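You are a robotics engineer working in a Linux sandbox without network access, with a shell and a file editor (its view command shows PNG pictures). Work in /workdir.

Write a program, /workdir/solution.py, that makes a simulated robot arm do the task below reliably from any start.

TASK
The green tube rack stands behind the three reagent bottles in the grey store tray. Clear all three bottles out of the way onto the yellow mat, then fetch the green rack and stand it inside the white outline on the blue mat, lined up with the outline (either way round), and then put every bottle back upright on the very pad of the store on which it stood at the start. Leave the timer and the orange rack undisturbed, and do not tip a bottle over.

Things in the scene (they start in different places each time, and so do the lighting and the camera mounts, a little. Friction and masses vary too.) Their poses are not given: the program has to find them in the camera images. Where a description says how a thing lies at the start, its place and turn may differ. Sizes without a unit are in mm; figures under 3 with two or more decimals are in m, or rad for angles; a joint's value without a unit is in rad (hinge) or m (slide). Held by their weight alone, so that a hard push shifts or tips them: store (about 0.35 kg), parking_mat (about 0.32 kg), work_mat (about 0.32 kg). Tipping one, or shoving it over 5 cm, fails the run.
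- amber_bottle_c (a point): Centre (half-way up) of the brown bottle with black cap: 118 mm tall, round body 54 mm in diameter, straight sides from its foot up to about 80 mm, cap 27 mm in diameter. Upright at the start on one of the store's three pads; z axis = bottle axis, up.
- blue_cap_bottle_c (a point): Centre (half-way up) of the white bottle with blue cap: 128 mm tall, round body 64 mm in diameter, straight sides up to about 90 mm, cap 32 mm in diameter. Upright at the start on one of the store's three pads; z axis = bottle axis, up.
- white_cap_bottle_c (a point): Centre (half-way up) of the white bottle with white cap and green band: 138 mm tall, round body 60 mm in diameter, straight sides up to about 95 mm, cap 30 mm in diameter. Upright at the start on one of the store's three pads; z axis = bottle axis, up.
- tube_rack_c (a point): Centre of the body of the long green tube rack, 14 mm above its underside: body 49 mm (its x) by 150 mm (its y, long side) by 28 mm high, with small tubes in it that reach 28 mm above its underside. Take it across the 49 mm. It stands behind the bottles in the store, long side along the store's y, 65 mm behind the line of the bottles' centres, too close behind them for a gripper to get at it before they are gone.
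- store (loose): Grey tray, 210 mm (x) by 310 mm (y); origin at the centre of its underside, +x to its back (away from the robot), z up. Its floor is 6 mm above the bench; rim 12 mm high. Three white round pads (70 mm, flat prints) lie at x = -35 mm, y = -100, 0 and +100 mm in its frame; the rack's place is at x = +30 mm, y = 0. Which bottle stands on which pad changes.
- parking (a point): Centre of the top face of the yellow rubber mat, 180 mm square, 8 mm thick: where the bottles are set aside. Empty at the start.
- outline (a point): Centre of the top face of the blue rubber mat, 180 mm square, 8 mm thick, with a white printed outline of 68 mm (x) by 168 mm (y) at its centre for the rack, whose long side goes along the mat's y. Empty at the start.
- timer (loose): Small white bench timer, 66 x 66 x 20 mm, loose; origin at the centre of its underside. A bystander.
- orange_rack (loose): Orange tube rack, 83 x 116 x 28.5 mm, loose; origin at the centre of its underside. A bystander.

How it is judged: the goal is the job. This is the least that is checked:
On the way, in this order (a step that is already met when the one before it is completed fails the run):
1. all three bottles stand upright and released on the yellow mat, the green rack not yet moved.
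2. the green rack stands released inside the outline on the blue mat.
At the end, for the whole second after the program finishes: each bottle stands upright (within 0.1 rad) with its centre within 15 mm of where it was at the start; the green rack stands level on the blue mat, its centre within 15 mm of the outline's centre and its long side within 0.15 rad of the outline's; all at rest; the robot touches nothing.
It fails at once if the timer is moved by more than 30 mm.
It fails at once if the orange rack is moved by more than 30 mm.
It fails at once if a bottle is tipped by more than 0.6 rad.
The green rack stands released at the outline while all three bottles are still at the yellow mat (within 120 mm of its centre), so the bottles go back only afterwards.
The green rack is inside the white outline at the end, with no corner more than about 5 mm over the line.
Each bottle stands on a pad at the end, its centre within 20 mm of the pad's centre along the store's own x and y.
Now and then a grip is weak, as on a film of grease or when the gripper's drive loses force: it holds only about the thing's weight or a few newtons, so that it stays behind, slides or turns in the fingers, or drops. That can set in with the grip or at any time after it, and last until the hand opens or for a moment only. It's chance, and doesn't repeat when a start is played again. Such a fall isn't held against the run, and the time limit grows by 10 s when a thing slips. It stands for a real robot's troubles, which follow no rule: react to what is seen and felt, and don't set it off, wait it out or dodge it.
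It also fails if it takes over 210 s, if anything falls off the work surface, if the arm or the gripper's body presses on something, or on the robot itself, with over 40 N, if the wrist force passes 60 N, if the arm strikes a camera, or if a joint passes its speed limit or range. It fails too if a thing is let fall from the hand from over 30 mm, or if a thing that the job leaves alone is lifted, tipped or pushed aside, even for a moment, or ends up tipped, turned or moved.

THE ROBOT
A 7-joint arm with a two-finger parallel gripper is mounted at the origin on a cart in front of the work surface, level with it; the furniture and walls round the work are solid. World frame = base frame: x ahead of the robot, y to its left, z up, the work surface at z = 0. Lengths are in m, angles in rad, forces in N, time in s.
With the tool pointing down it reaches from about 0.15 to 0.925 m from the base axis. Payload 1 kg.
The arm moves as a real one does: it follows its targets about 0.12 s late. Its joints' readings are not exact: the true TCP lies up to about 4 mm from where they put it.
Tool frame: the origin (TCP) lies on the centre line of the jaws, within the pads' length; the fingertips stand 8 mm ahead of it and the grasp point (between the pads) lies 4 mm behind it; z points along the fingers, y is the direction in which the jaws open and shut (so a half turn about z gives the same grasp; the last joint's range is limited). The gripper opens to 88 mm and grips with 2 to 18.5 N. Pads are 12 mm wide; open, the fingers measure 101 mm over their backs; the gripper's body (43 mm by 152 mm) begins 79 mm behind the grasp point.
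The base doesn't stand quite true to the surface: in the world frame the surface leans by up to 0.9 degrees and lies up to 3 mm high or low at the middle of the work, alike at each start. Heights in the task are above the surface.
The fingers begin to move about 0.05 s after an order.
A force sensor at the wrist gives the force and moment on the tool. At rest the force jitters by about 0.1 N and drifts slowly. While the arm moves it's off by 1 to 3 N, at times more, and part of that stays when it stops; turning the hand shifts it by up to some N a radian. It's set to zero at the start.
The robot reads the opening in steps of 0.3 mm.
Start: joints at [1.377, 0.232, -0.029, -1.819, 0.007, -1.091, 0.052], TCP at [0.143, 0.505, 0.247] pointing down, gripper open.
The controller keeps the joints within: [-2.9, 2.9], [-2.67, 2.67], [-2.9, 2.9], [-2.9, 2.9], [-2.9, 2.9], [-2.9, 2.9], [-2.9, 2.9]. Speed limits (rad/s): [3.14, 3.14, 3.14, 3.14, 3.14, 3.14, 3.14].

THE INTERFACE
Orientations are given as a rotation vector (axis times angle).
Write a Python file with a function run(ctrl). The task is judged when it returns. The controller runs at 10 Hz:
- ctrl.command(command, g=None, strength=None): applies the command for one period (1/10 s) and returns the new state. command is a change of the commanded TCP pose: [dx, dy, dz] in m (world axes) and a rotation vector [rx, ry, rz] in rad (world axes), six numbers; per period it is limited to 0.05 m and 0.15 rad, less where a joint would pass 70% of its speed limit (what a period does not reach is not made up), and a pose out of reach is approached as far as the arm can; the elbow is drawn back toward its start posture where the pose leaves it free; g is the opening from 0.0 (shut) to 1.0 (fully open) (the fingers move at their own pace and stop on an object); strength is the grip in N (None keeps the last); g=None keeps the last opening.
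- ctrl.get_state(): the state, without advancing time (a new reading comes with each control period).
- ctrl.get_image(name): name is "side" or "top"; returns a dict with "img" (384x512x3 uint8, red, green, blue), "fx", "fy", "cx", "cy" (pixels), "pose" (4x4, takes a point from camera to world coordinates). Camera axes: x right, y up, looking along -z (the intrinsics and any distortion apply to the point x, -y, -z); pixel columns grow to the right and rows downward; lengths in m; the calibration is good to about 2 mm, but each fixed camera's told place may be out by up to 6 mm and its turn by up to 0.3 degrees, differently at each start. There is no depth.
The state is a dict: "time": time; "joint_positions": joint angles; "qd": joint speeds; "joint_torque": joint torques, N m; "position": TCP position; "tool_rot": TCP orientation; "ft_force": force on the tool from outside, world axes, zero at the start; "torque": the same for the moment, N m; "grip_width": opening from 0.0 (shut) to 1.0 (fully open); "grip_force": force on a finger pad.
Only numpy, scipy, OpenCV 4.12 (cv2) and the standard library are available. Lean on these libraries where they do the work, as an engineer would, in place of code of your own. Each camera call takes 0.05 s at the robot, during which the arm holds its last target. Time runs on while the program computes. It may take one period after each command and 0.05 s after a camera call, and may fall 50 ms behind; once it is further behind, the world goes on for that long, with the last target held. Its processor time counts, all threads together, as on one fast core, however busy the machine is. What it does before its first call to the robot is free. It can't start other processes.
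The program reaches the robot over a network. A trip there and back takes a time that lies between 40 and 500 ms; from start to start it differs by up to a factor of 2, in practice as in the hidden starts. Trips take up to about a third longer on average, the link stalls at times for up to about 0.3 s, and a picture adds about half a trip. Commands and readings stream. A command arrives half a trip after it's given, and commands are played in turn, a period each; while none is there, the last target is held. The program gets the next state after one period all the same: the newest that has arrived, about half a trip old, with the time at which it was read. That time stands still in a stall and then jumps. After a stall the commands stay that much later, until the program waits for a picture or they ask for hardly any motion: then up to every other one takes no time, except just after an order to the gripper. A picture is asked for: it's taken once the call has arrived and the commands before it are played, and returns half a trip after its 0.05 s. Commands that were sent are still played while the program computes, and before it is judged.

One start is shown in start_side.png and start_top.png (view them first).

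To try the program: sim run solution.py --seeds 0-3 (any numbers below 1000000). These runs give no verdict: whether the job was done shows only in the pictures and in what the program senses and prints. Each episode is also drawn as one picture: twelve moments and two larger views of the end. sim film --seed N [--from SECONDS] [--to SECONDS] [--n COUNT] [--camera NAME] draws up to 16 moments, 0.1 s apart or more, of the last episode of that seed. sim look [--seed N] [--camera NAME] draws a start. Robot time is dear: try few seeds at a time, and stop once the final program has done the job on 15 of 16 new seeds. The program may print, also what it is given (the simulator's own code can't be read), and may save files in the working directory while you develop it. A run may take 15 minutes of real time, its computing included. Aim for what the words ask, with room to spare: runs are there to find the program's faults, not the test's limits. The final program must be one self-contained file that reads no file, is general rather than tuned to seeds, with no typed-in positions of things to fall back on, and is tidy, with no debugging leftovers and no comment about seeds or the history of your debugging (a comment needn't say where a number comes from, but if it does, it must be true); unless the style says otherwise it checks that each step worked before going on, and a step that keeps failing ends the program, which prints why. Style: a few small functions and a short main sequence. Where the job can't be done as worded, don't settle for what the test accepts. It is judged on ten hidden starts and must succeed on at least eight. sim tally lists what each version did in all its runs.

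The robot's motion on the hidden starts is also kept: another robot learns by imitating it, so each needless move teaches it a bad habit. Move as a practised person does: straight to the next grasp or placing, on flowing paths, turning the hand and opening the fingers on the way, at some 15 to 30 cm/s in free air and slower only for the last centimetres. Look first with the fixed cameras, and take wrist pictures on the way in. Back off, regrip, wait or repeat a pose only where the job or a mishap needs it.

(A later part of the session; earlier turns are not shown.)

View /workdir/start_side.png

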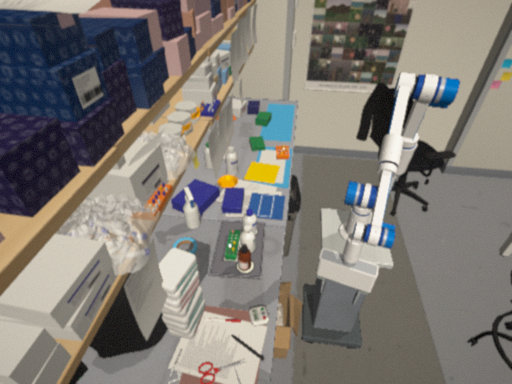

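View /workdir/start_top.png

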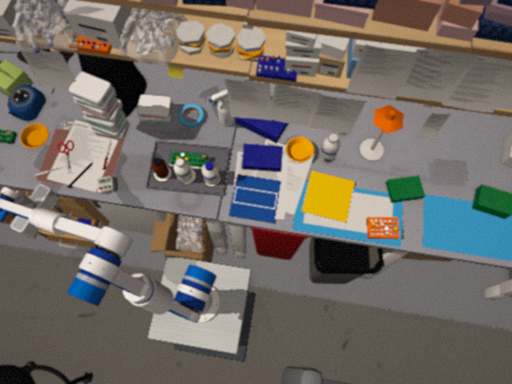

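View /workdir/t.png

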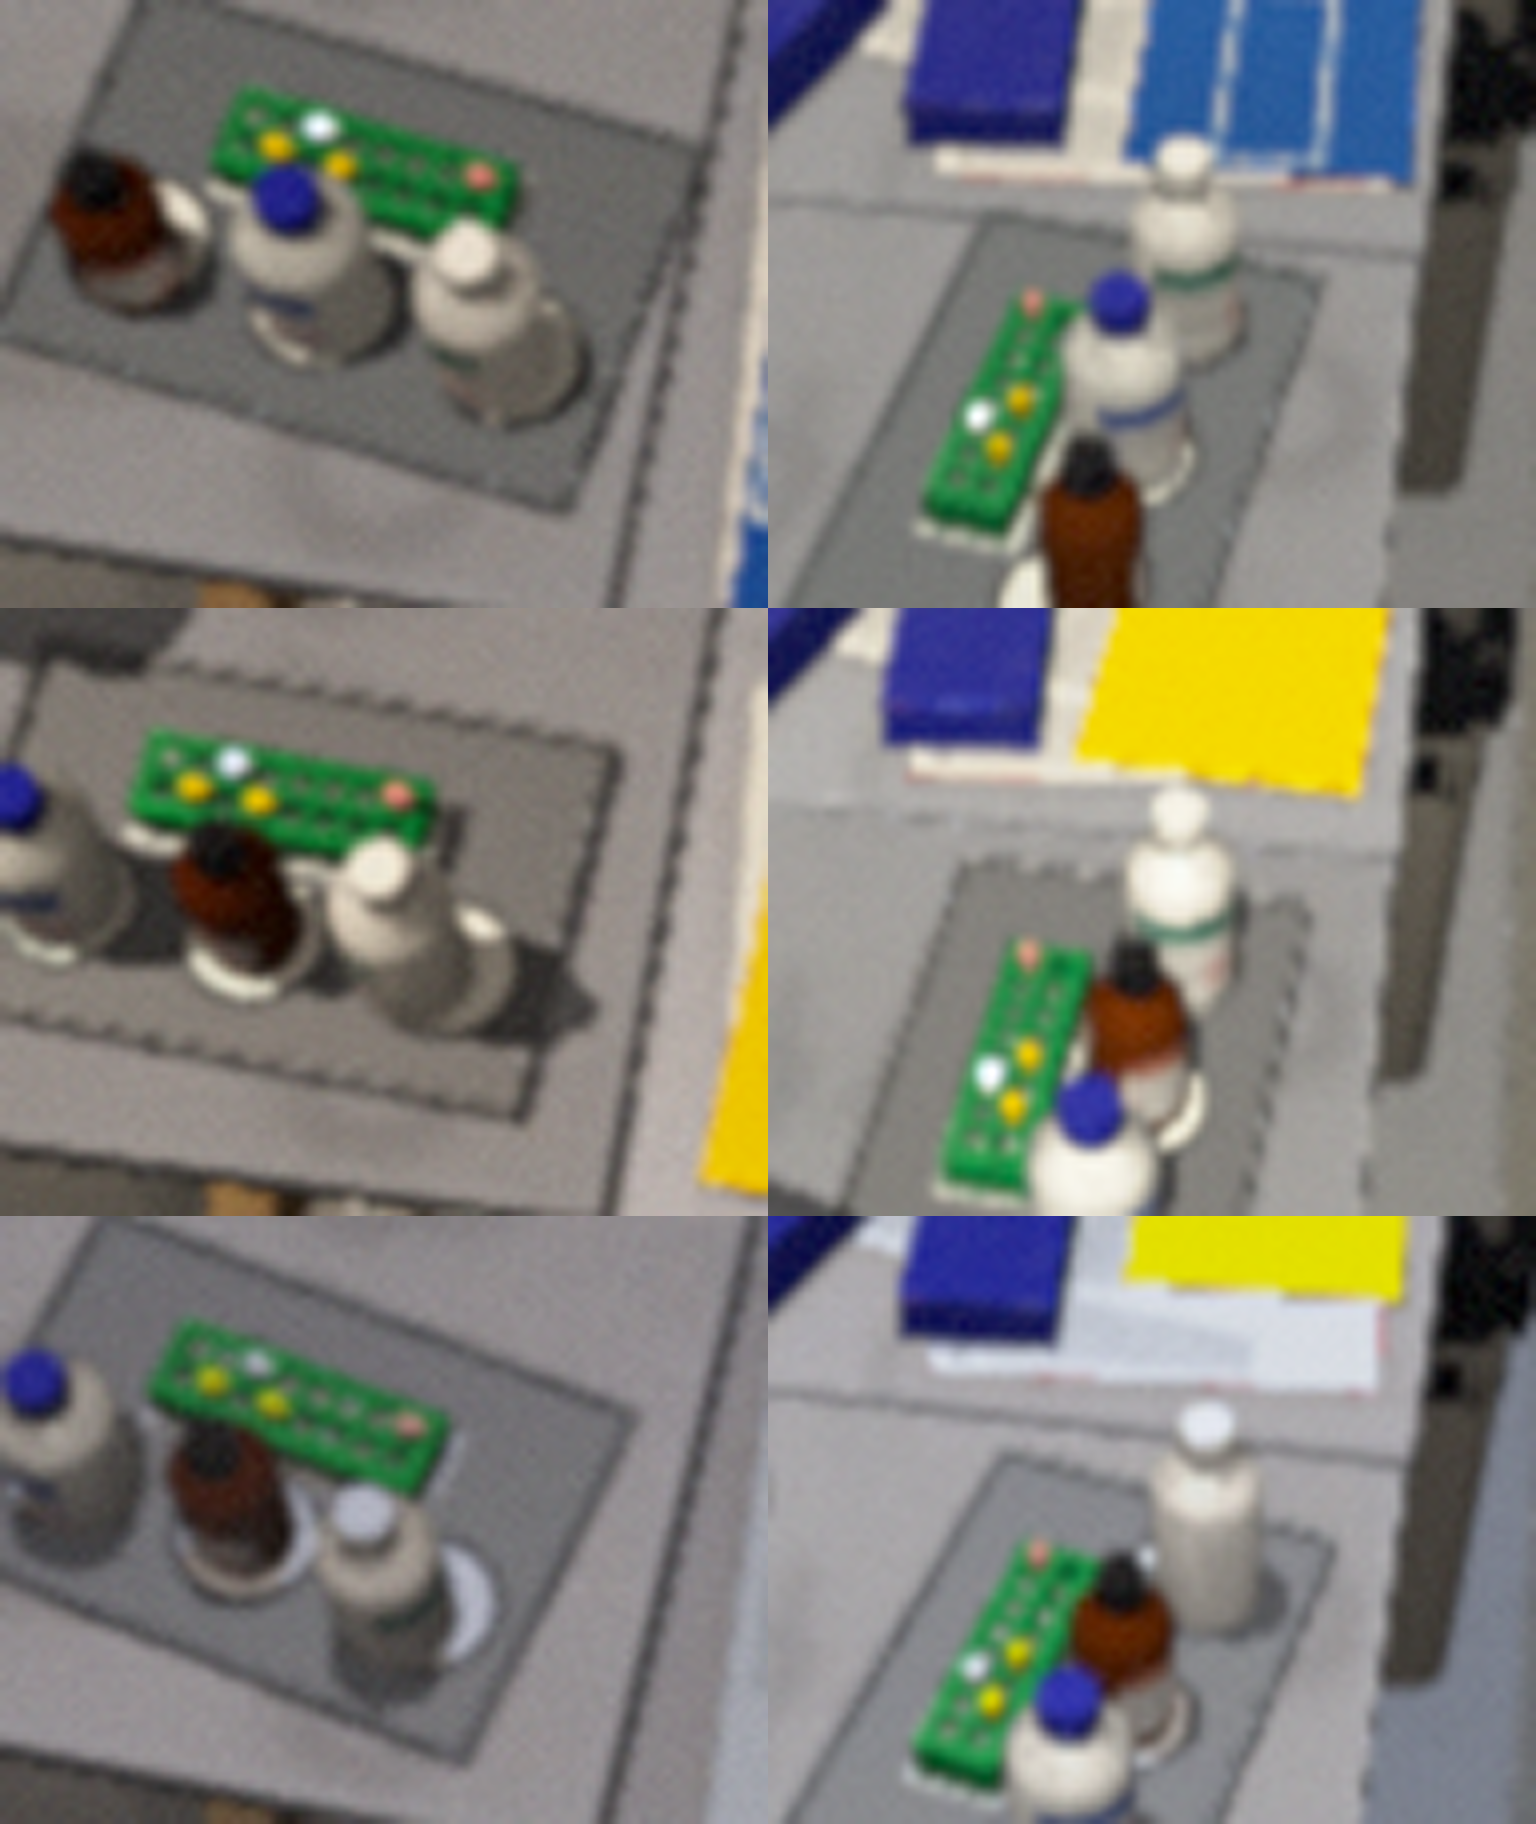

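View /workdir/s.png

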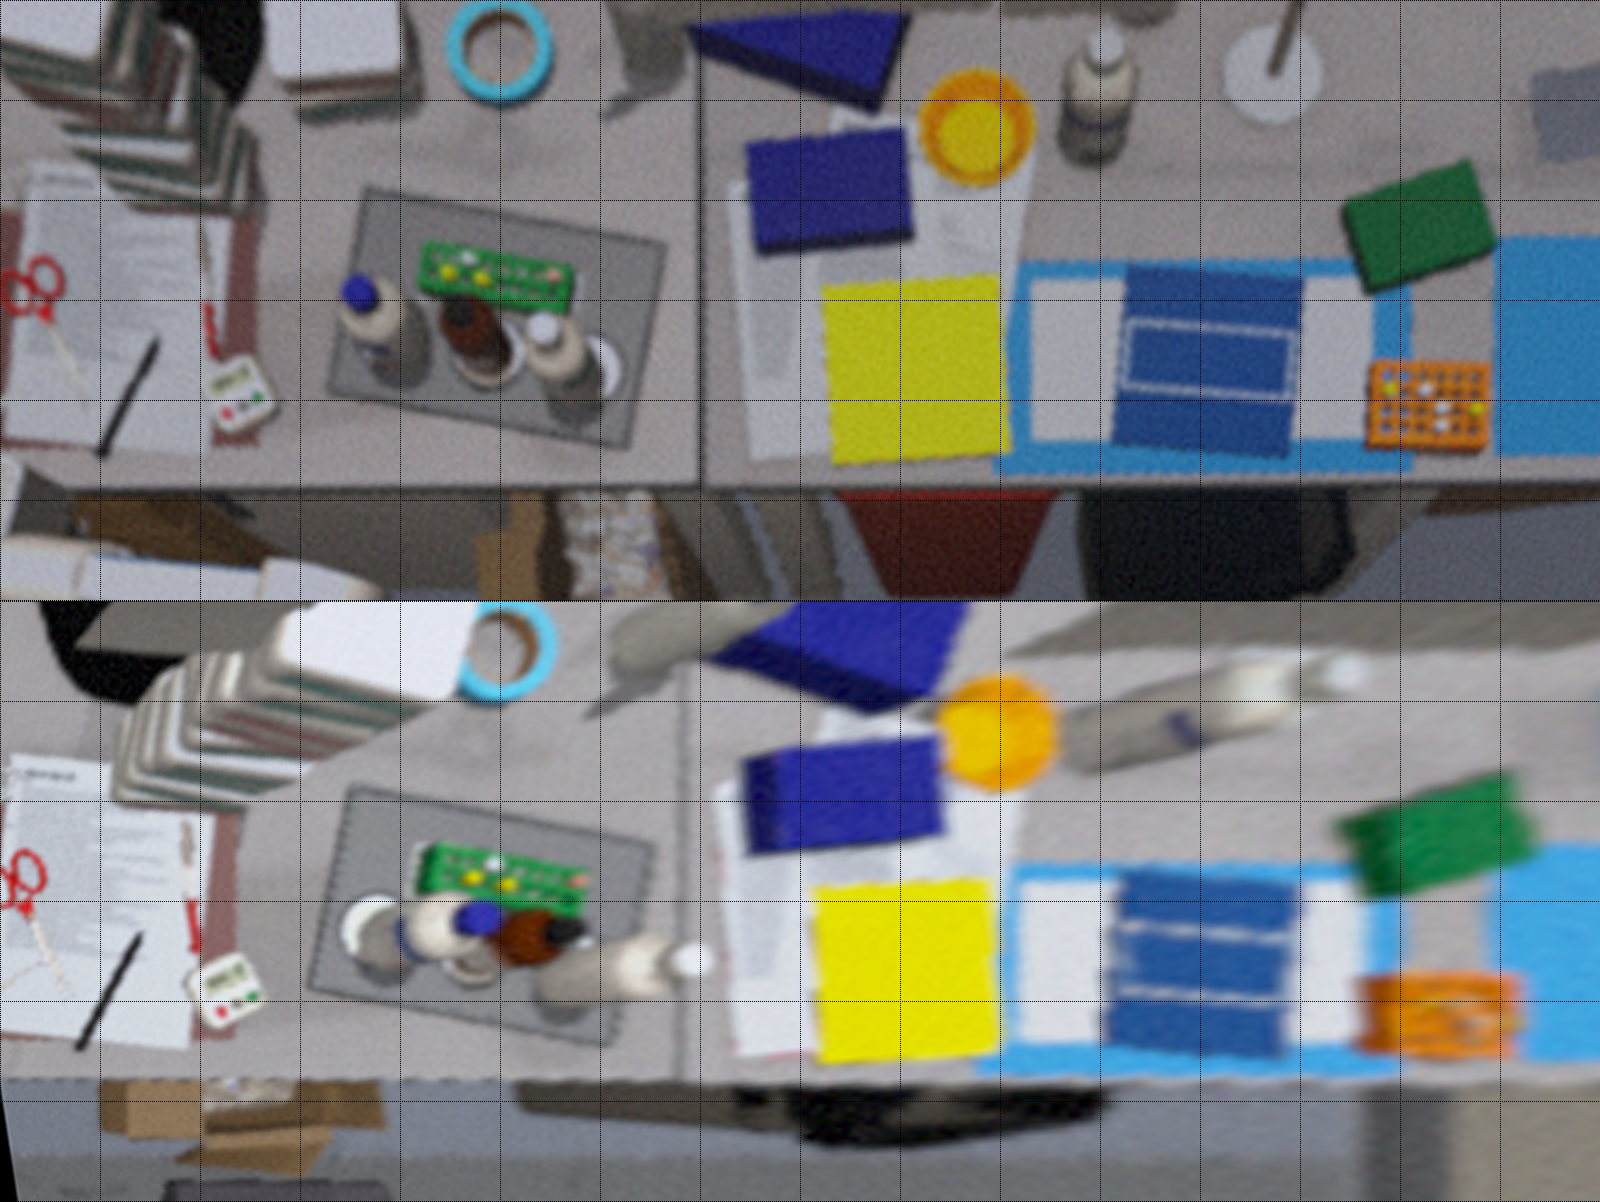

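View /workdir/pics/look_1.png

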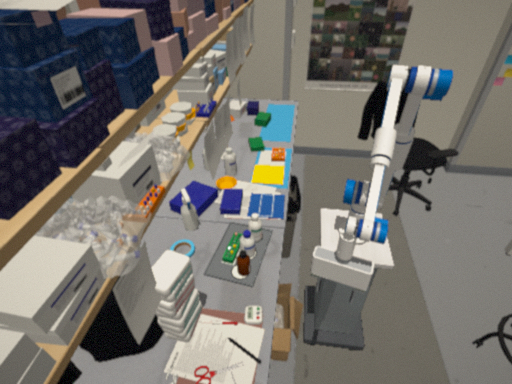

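```bash
cd /workdir; cat > per.py <<'E'
import cv2
import numpy as np
from scipy.optimize import least_squares, linear_sum_assignment
from scipy.spatial.transform import Rotation
cv2.setNumThreads(1)
FLOOR, MAT = 0.006, 0.008

def ring(r, z, x=0, y=0):
    a = np.linspace(0, 2*np.pi, 32, endpoint=False)
    return np.c_[x+r*np.cos(a), y+r*np.sin(a), np.full(32, z)]
def box(sx, sy, z0, z1):
    return np.array([(x*sx/2, y*sy/2, z) for z in (z1, z0) for x in (-1, 1) for y in (-1, 1)])
def bottle(h, d, straight, cap, tint, caph=.018, sh=.022, btint=None):
    body = [ring(d/2, 0)] + [ring(d/2*np.cos(a), straight+sh*np.sin(a)) for a in np.linspace(0, 1.2, 6)]
    return dict(parts=[(np.vstack([ring(cap/2, h), ring(cap/2, h-caph)]), tint, 1), (np.vstack(body), btint, 1)], keys=np.array([[0, 0, h-.01]]))
M = dict(amber=bottle(.118, .054, .080, .027, (-1, 0, 0), btint=(0,-.5,-.5)),
         blue=bottle(.128, .064, .090, .032, (-.3, -1, 1)),
         white=bottle(.138, .060, .095, .030, (0, 0, 1), caph=.002),
         rack=dict(parts=[(box(.049, .150, 0, .028), (-.7, 1, -.3), 1)], keys=box(.049, .15, 0, .014)[:4]),
         yellow=dict(parts=[(box(.18, .18, 0, MAT), (.5, .5, -1), 1)], keys=box(.18, .18, 0, MAT)[:4]),
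         bluemat=dict(parts=[(box(.18, .18, 0, MAT), (0, -.7, -.3), 1), (box(.064, .164, MAT, MAT), (-1, 0, 0), 1)], keys=box(.18, .18, 0, MAT)[:4]))

def place(points, pose):
    """pose (..., 4): x y z yaw"""
    pose = np.asarray(pose, float)[..., None, :]
    c, s = np.cos(pose[..., 3]), np.sin(pose[..., 3])
    x, y, z = np.atleast_2d(points).T
    return np.stack([c*x-s*y, s*x+c*y, z+0*c], -1) + pose[..., :3]

class View:
    def __init__(s, d):
        s.img = d['img'].astype(np.float32); s.f = np.array([-d['fx'], d['fy']]); s.c = np.array([d['cx'], d['cy']])
        s.R = d['pose'][:3, :3]; s.t = d['pose'][:3, 3]; s.err = np.zeros(6)
    def project(s, P):
        q = (P - s.t - s.err[:3]) @ (Rotation.from_rotvec(s.err[3:]).as_matrix() @ s.R)
        return s.c + s.f*q[..., :2]/q[..., 2:]
    def sample(s, uv):
        return cv2.remap(s.img, uv.astype(np.float32), None, cv2.INTER_CUBIC, borderMode=cv2.BORDER_REPLICATE)

def outline(view, pts, pose):
    uv = view.project(place(pts, pose))
    i = cv2.convexHull(uv.astype(np.float32), returnPoints=False).ravel()
    i = np.r_[i, i[0]]
    e = np.diff(uv[i], axis=0); L = np.linalg.norm(e, axis=1); cum = np.r_[0, np.cumsum(L)]
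    n = int(np.clip(cum[-1], 24, 120))
    at = (np.arange(n)+.5)*cum[-1]/n
    k = np.searchsorted(cum, at)-1
    return np.stack([np.interp(at, cum, c) for c in pts[i].T], 1), e[k][:, ::-1]*(1, -1)/L[k, None]

def score(view, model, poses):
    tot = 0
    for pts, tint, w in model['parts']:
        p, n = outline(view, pts, poses.mean(0))
        uv = view.project(place(p, poses))
        d = view.sample(uv-.8*n)-view.sample(uv+.8*n)
        d = np.linalg.norm(d, axis=-1)/1.7 if tint is None else d @ np.float32(tint)
        tot = tot + w*(d/(np.abs(d)+25)).mean(-1)
    return tot/sum(p[2] for p in model['parts'])

def fit(views, model, pose, reach, turn=0):
    step = .003
    for _ in range(3):
        g = np.arange(-round(reach/step), round(reach/step)+1)*step
        poses = pose + np.stack(np.meshgrid(g, g, 0, np.linspace(-turn, turn, 7) if turn else 0), -1).reshape(-1, 4)
        s = np.mean([score(v, model, poses) for v in views], 0)
        pose = poses[s.argmax()]
        reach, step, turn = step, step/3, turn/3
    return pose, s.max()

def blob(view, lo, hi, size, z):
    cell = .004
    X, Y = np.meshgrid(np.arange(.15, .93, cell), np.arange(-.93, .93, cell))
    hsv = cv2.cvtColor(np.clip(view.sample(view.project(np.dstack([X, Y, 0*X+z]))), 0, 255).astype(np.uint8), cv2.COLOR_RGB2HSV)
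    m = cv2.inRange(hsv, lo, hi)
    m = cv2.morphologyEx(m, cv2.MORPH_OPEN, np.ones((2, 2)))
    m = cv2.morphologyEx(m, cv2.MORPH_CLOSE, np.ones((5, 5)))
    out = []
    for c in cv2.findContours(m, cv2.RETR_EXTERNAL, cv2.CHAIN_APPROX_SIMPLE)[0]:
        (x, y), (w, h), a = cv2.minAreaRect(c)
        if a > 45: w, h, a = h, w, a-90
        out.append((abs(w*cell-size[0])+abs(h*cell-size[1]), .15+x*cell, -.93+y*cell, np.radians(a)))
    out.sort()
    return out, m

def adjust(views, obs, poses, base):
    names = list(poses)
    sig = np.r_[np.tile([.003]*3+[.0025]*3, 2), .002, .009, .009]
    def unpack(p):
        e = p[:15]*sig
        for v, ee in zip(views, e[:12].reshape(2, 6)): v.err = ee
        pl = e[12:]
        return pl, {n: np.array([q[0], q[1], base[n]+pl@(1, q[0]-.45, q[1]+.1), q[2]]) for n, q in zip(names, p[15:].reshape(-1, 3))}
    def res(p):
        pl, P = unpack(p)
        return np.concatenate([p[:15], p[17::3]*1e-3]+[((v.project(place(M[n]['keys'], P[n]))-uv)/(.25*len(uv)**.5)).ravel() for v, n, uv in obs])
    r = least_squares(res, np.r_[np.zeros(15), np.ravel([poses[n][[0, 1, 3]] for n in names])], method='lm')
    return unpack(r.x)

def survey(views):
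    top = views[0]
    poses = {}; obs = []; sc = {}
    base = dict(yellow=0, bluemat=0, rack=FLOOR, amber=FLOOR, blue=FLOOR, white=FLOOR)
    for n, lo, hi, size, z in (('yellow', (20, 150, 90), (38, 255, 255), (.18, .18), MAT), ('bluemat', (104, 110, 50), (116, 255, 255), (.18, .18), MAT), ('rack', (52, 100, 40), (82, 255, 255), (.055, .15), .025)):
        b, m = blob(top, lo, hi, size, z)
        sc[n+'b'] = [round(q[0], 3) for q in b[:2]]
        poses[n] = np.array([b[0][1], b[0][2], base[n], b[0][3]])
        for v in views:
            p, s = fit([v], M[n], poses[n], .012 if v is top else .027, .09)
            if v is top: poses[n] = p
            obs.append((v, n, v.project(place(M[n]['keys'], p)))); sc.setdefault(n, []).append(round(float(s), 2))
    pl, poses = adjust(views, obs, poses, base)
    B = ['amber', 'blue', 'white']
    pads = place([(-.065, y, 0) for y in (-.1, 0, .1)], poses['rack'])
    F = [[fit(views, M[n], np.r_[p, 0], .036) for p in pads] for n in B]
    S = np.array([[f[1] for f in r] for r in F]); sc['S'] = S.round(2).astype(float).round(2).tolist()
    for i, j in zip(*linear_sum_assignment(-S)):
        n = B[i]; poses[n] = F[i][j][0]
        for v in views:
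            p, s = fit([v], M[n], poses[n], .003)
            obs.append((v, n, v.project(place(M[n]['keys'], p)))); sc.setdefault(n, []).append(round(float(s), 2))
    pl, poses = adjust(views, obs, poses, base)
    return pl, poses, obs, sc
E
cat > tp.py <<'E'
import pickle,time
from per import *
np.set_printoptions(precision=2,suppress=True,linewidth=200)
T=[];RR=[]
for i in range(8):
    d=pickle.load(open(f'data/s{i}.pkl','rb'))
    views=[View(d['top']),View(d['side'])]
    t=time.process_time();pl,P,obs,sc=survey(views);t=time.process_time()-t
    print(i,'t %.2f'%t,'plane',pl*1000,sc)
    print('  ',{n:(p*[1000,1000,1000,57.3]).round(0).tolist() for n,p in P.items()})
    RR.append(np.concatenate([(v.project(place(M[n]['keys'],P[n]))-uv).mean(0) for v,n,uv in obs]))
    print('  ',views[0].err*1000,views[1].err*1000)
    r=[]
    for v in views:
        u0,v0=v.project(P['rack'][:3]+[-.04,0,.05]).astype(int)-[40,40]
        im=cv2.resize(v.img[v0:v0+80,u0:u0+80,::-1].astype(np.uint8),None,fx=6,fy=6,interpolation=cv2.INTER_CUBIC)
        for n in P:
            for pts,_,_ in M[n]['parts']:
                for q in (v.project(place(outline(v,pts,P[n])[0],P[n]))-[u0,v0]+.5)*6-.5: cv2.circle(im,tuple(q.round().astype(int)),1,(255,0,255),-1)
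        r.append(im)
    T.append(np.hstack(r))
print([n for v,n,uv in obs]);print(np.array(RR));print(np.mean(RR,0))
cv2.imwrite('t.png',np.vstack([np.hstack(T[i:i+2]) for i in range(0,8,2)]))
E
python3 tp.py
```

View /workdir/t.png

```text
0 t 0.35 plane [ -1.67  13.05 -11.28] {'yellowb': [0.004, 0.24], 'yellow': [0.85, 0.84], 'bluematb': [0.011, 0.128], 'bluemat': [0.35, 0.34], 'rackb': [0.007, 0.053], 'rack': [0.4, 0.44], 'S': [[0.24, 0.29, 0.52], [0.3, 0.58, 0.36], [0.51, 0.38, 0.31]], 'amber': [0.58, 0.64], 'blue': [0.65, 0.61], 'white': [0.6, 0.5]}
   {'yellow': [442.0, -404.0, 2.0, 1.0], 'bluemat': [421.0, -139.0, -2.0, 2.0], 'rack': [529.0, 169.0, 2.0, -8.0], 'amber': [461.0, 276.0, 0.0, -0.0], 'blue': [464.0, 180.0, 1.0, 0.0], 'white': [443.0, 89.0, 2.0, 0.0]}
   [-2.18  2.36 -0.1   0.41  1.74  1.97] [ 2.13 -2.32  3.86 -1.25  0.25  0.62]
1 t 0.32 plane [-0.11  4.45 -8.85] {'yellowb': [0.003, 0.236], 'yellow': [0.81, 0.84], 'bluematb': [0.008, 0.16], 'bluemat': [0.38, 0.46], 'rackb': [0.002, 0.052], 'rack': [0.44, 0.61], 'S': [[0.52, 0.22, 0.35], [0.36, 0.28, 0.6], [0.33, 0.61, 0.32]], 'amber': [0.52, 0.52], 'blue': [0.58, 0.64], 'white': [0.62, 0.62]}
   {'yellow': [427.0, -192.0, 1.0, 3.0], 'bluemat': [447.0, -445.0, 3.0, 7.0], 'rack': [503.0, 243.0, 3.0, 7.0], 'amber': [449.0, 136.0, 4.0, 0.0], 'blue': [427.0, 337.0, 2.0, -0.0], 'white': [435.0, 223.0, 3.0, 0.0]}
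   [ 0.7  -0.83  0.83 -0.64 -1.03 -2.56] [-0.7   0.83 -0.58  1.54  1.16  1.68]
2 t 0.33 plane [-1.47  8.04 -2.6 ] {'yellowb': [0.005, 0.208], 'yellow': [0.82, 0.81], 'bluematb': [0.01, 0.16], 'bluemat': [0.43, 0.45], 'rackb': [0.007, 0.052], 'rack': [0.44, 0.56], 'S': [[0.24, 0.52, 0.33], [0.31, 0.4, 0.59], [0.55, 0.35, 0.36]], 'amber': [0.49, 0.59], 'blue': [0.6, 0.69], 'white': [0.67, 0.47]}
   {'yellow': [437.0, -127.0, -2.0, -3.0], 'bluemat': [500.0, -463.0, -0.0, -5.0], 'rack': [517.0, 207.0, 4.0, -4.0], 'amber': [449.0, 212.0, 4.0, -0.0], 'blue': [456.0, 312.0, 4.0, 0.0], 'white': [440.0, 127.0, 4.0, -0.0]}
   [0.21 1.78 0.28 1.05 0.11 1.05] [-0.23 -1.77  3.04 -2.29 -0.11 -0.64]
3 t 0.32 plane [ -1.07   6.93 -19.94] {'yellowb': [0.005, 0.247], 'yellow': [0.81, 0.83], 'bluematb': [0.001, 0.132], 'bluemat': [0.36, 0.49], 'rackb': [0.053, 0.055], 'rack': [0.42, 0.57], 'S': [[0.54, 0.24, 0.38], [0.41, 0.28, 0.59], [0.43, 0.62, 0.33]], 'amber': [0.58, 0.53], 'blue': [0.58, 0.62], 'white': [0.65, 0.63]}
   {'yellow': [428.0, -166.0, 0.0, 6.0], 'bluemat': [468.0, -412.0, 5.0, -6.0], 'rack': [507.0, 162.0, 0.0, 3.0], 'amber': [443.0, 63.0, 2.0, -0.0], 'blue': [428.0, 258.0, -2.0, -0.0], 'white': [435.0, 156.0, -0.0, 0.0]}
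   [ 0.43  0.7   1.21  0.13 -0.94 -1.81] [-0.45 -0.65  1.19  0.86  0.57  1.65]
4 t 0.32 plane [-0.76  4.65 -6.05] {'yellowb': [0.012, 0.14], 'yellow': [0.83, 0.83], 'bluematb': [0.008, 0.132], 'bluemat': [0.31, 0.38], 'rackb': [0.004, 0.054], 'rack': [0.46, 0.44], 'S': [[0.35, 0.51, 0.16], [0.58, 0.37, 0.32], [0.37, 0.35, 0.64]], 'amber': [0.56, 0.5], 'blue': [0.62, 0.55], 'white': [0.65, 0.65]}
   {'yellow': [471.0, -415.0, 1.0, -0.0], 'bluemat': [425.0, -152.0, -1.0, -4.0], 'rack': [540.0, 274.0, 3.0, -4.0], 'amber': [470.0, 294.0, 3.0, 0.0], 'blue': [462.0, 185.0, 4.0, 0.0], 'white': [485.0, 380.0, 2.0, 0.0]}
   [ 0.92  1.48  0.43  0.41 -0.87  3.04] [-0.93 -1.47  1.28 -0.36  0.39 -3.37]
5 t 0.33 plane [-1.21 11.71 -9.37] {'yellowb': [0.008, 0.14], 'yellow': [0.83, 0.84], 'bluematb': [0.008, 0.136], 'bluemat': [0.29, 0.41], 'rackb': [0.004, 0.057], 'rack': [0.44, 0.43], 'S': [[0.6, 0.36, 0.23], [0.38, 0.64, 0.41], [0.43, 0.5, 0.61]], 'amber': [0.61, 0.65], 'blue': [0.67, 0.63], 'white': [0.59, 0.68]}
   {'yellow': [436.0, -346.0, 1.0, 2.0], 'bluemat': [421.0, -135.0, -1.0, 5.0], 'rack': [542.0, 205.0, 3.0, -5.0], 'amber': [445.0, 120.0, 3.0, 0.0], 'blue': [475.0, 214.0, 2.0, 0.0], 'white': [486.0, 311.0, 1.0, -0.0]}
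   [ 0.43  1.15  0.32 -0.69  0.05  1.57] [-0.46 -1.13  2.4   0.13  0.38 -1.55]
6 t 0.33 plane [ -1.38  13.1  -10.6 ] {'yellowb': [0.009, 0.14], 'yellow': [0.8, 0.85], 'bluematb': [0.013, 0.148], 'bluemat': [0.38, 0.48], 'rackb': [0.005, 0.053], 'rack': [0.45, 0.5], 'S': [[0.18, 0.42, 0.25], [0.26, 0.33, 0.55], [0.52, 0.29, 0.37]], 'amber': [0.47, 0.53], 'blue': [0.54, 0.66], 'white': [0.6, 0.55]}
   {'yellow': [433.0, -216.0, -0.0, 3.0], 'bluemat': [439.0, -507.0, 3.0, -5.0], 'rack': [520.0, 202.0, 2.0, -10.0], 'amber': [454.0, 217.0, 1.0, 0.0], 'blue': [463.0, 303.0, 1.0, -0.0], 'white': [422.0, 129.0, 2.0, 0.0]}
   [ 0.16  0.99  0.8   0.37 -0.07 -1.83] [-0.21 -0.95  2.3  -0.74  0.56  1.98]
7 t 0.33 plane [ -1.04   8.05 -12.95] {'yellowb': [0.006, 0.168], 'yellow': [0.85, 0.84], 'bluematb': [0.008, 0.168], 'bluemat': [0.34, 0.41], 'rackb': [0.004, 0.056], 'rack': [0.42, 0.58], 'S': [[0.47, 0.25, 0.36], [0.35, 0.38, 0.59], [0.33, 0.67, 0.35]], 'amber': [0.53, 0.54], 'blue': [0.59, 0.66], 'white': [0.69, 0.67]}
   {'yellow': [447.0, -396.0, 3.0, -6.0], 'bluemat': [425.0, -139.0, -1.0, 2.0], 'rack': [538.0, 196.0, 2.0, 5.0], 'amber': [477.0, 94.0, 3.0, -0.0], 'blue': [456.0, 281.0, 0.0, -0.0], 'white': [470.0, 192.0, 1.0, 0.0]}
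   [-0.7   0.85  0.64 -0.3   0.23 -0.96] [ 0.68 -0.82  1.71  0.55  0.57  1.81]
['yellow', 'yellow', 'bluemat', 'bluemat', 'rack', 'rack', 'amber', 'amber', 'blue', 'blue', 'white', 'white']
[[ 0.03 -0.07  0.08  0.06  0.04 -0.29  0.33  0.06  0.52  0.19 -0.12  0.72 -0.14 -0.22  0.19 -0.18 -0.34  0.22 -0.25 -0.49 -0.13  0.2  -0.22 -0.21]
 [ 0.11 -0.01  0.01  0.21 -0.05  0.02 -0.05 -0.16  0.15  0.07 -0.06  0.19  0.18 -0.11  0.13  0.29 -0.11 -0.09  0.07 -0.13 -0.24  0.1  -0.12 -0.34]
 [ 0.13 -0.05  0.06  0.27 -0.12  0.06 -0.07 -0.29  0.44  0.15 -0.09  0.59 -0.08 -0.15  0.14 -0.12 -0.28  0.14 -0.15 -0.34 -0.11 -0.15  0.14 -0.18]
 [ 0.06  0.06 -0.08  0.12  0.06  0.04 -0.07  0.13  0.28  0.01 -0.02  0.4  -0.12 -0.21  0.23 -0.19  0.14 -0.21  0.21  0.19 -0.41  0.28 -0.3  -0.63]
 [ 0.08 -0.06  0.06  0.22 -0.07 -0.16  0.21 -0.11  0.02  0.28 -0.24 -0.01 -0.32 -0.21  0.19 -0.39  0.04  0.15 -0.15  0.05  0.2  -0.02  0.02  0.24]
 [ 0.14 -0.04  0.05  0.33 -0.1  -0.09  0.1  -0.19  0.31  0.32 -0.26  0.39 -0.15 -0.37  0.37 -0.23 -0.29  0.2  -0.23 -0.4   0.08 -0.02  0.03  0.09]
 [ 0.09  0.02 -0.03  0.2  -0.05  0.01 -0.01 -0.14  0.48  0.26 -0.19  0.64 -0.16 -0.15  0.12 -0.23 -0.11 -0.2   0.16 -0.14 -0.24  0.06 -0.09 -0.36]
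 [ 0.06 -0.08  0.1   0.16  0.02  0.09 -0.13  0.02  0.44 -0.02 -0.    0.59 -0.3  -0.24  0.26 -0.44 -0.15 -0.21  0.19 -0.17 -0.06  0.46 -0.45 -0.15]]
[ 0.09 -0.03  0.03  0.19 -0.04 -0.04  0.04 -0.09  0.33  0.16 -0.12  0.44 -0.14 -0.21  0.2  -0.19 -0.14 -0.   -0.02 -0.18 -0.11  0.11 -0.12 -0.19]
```

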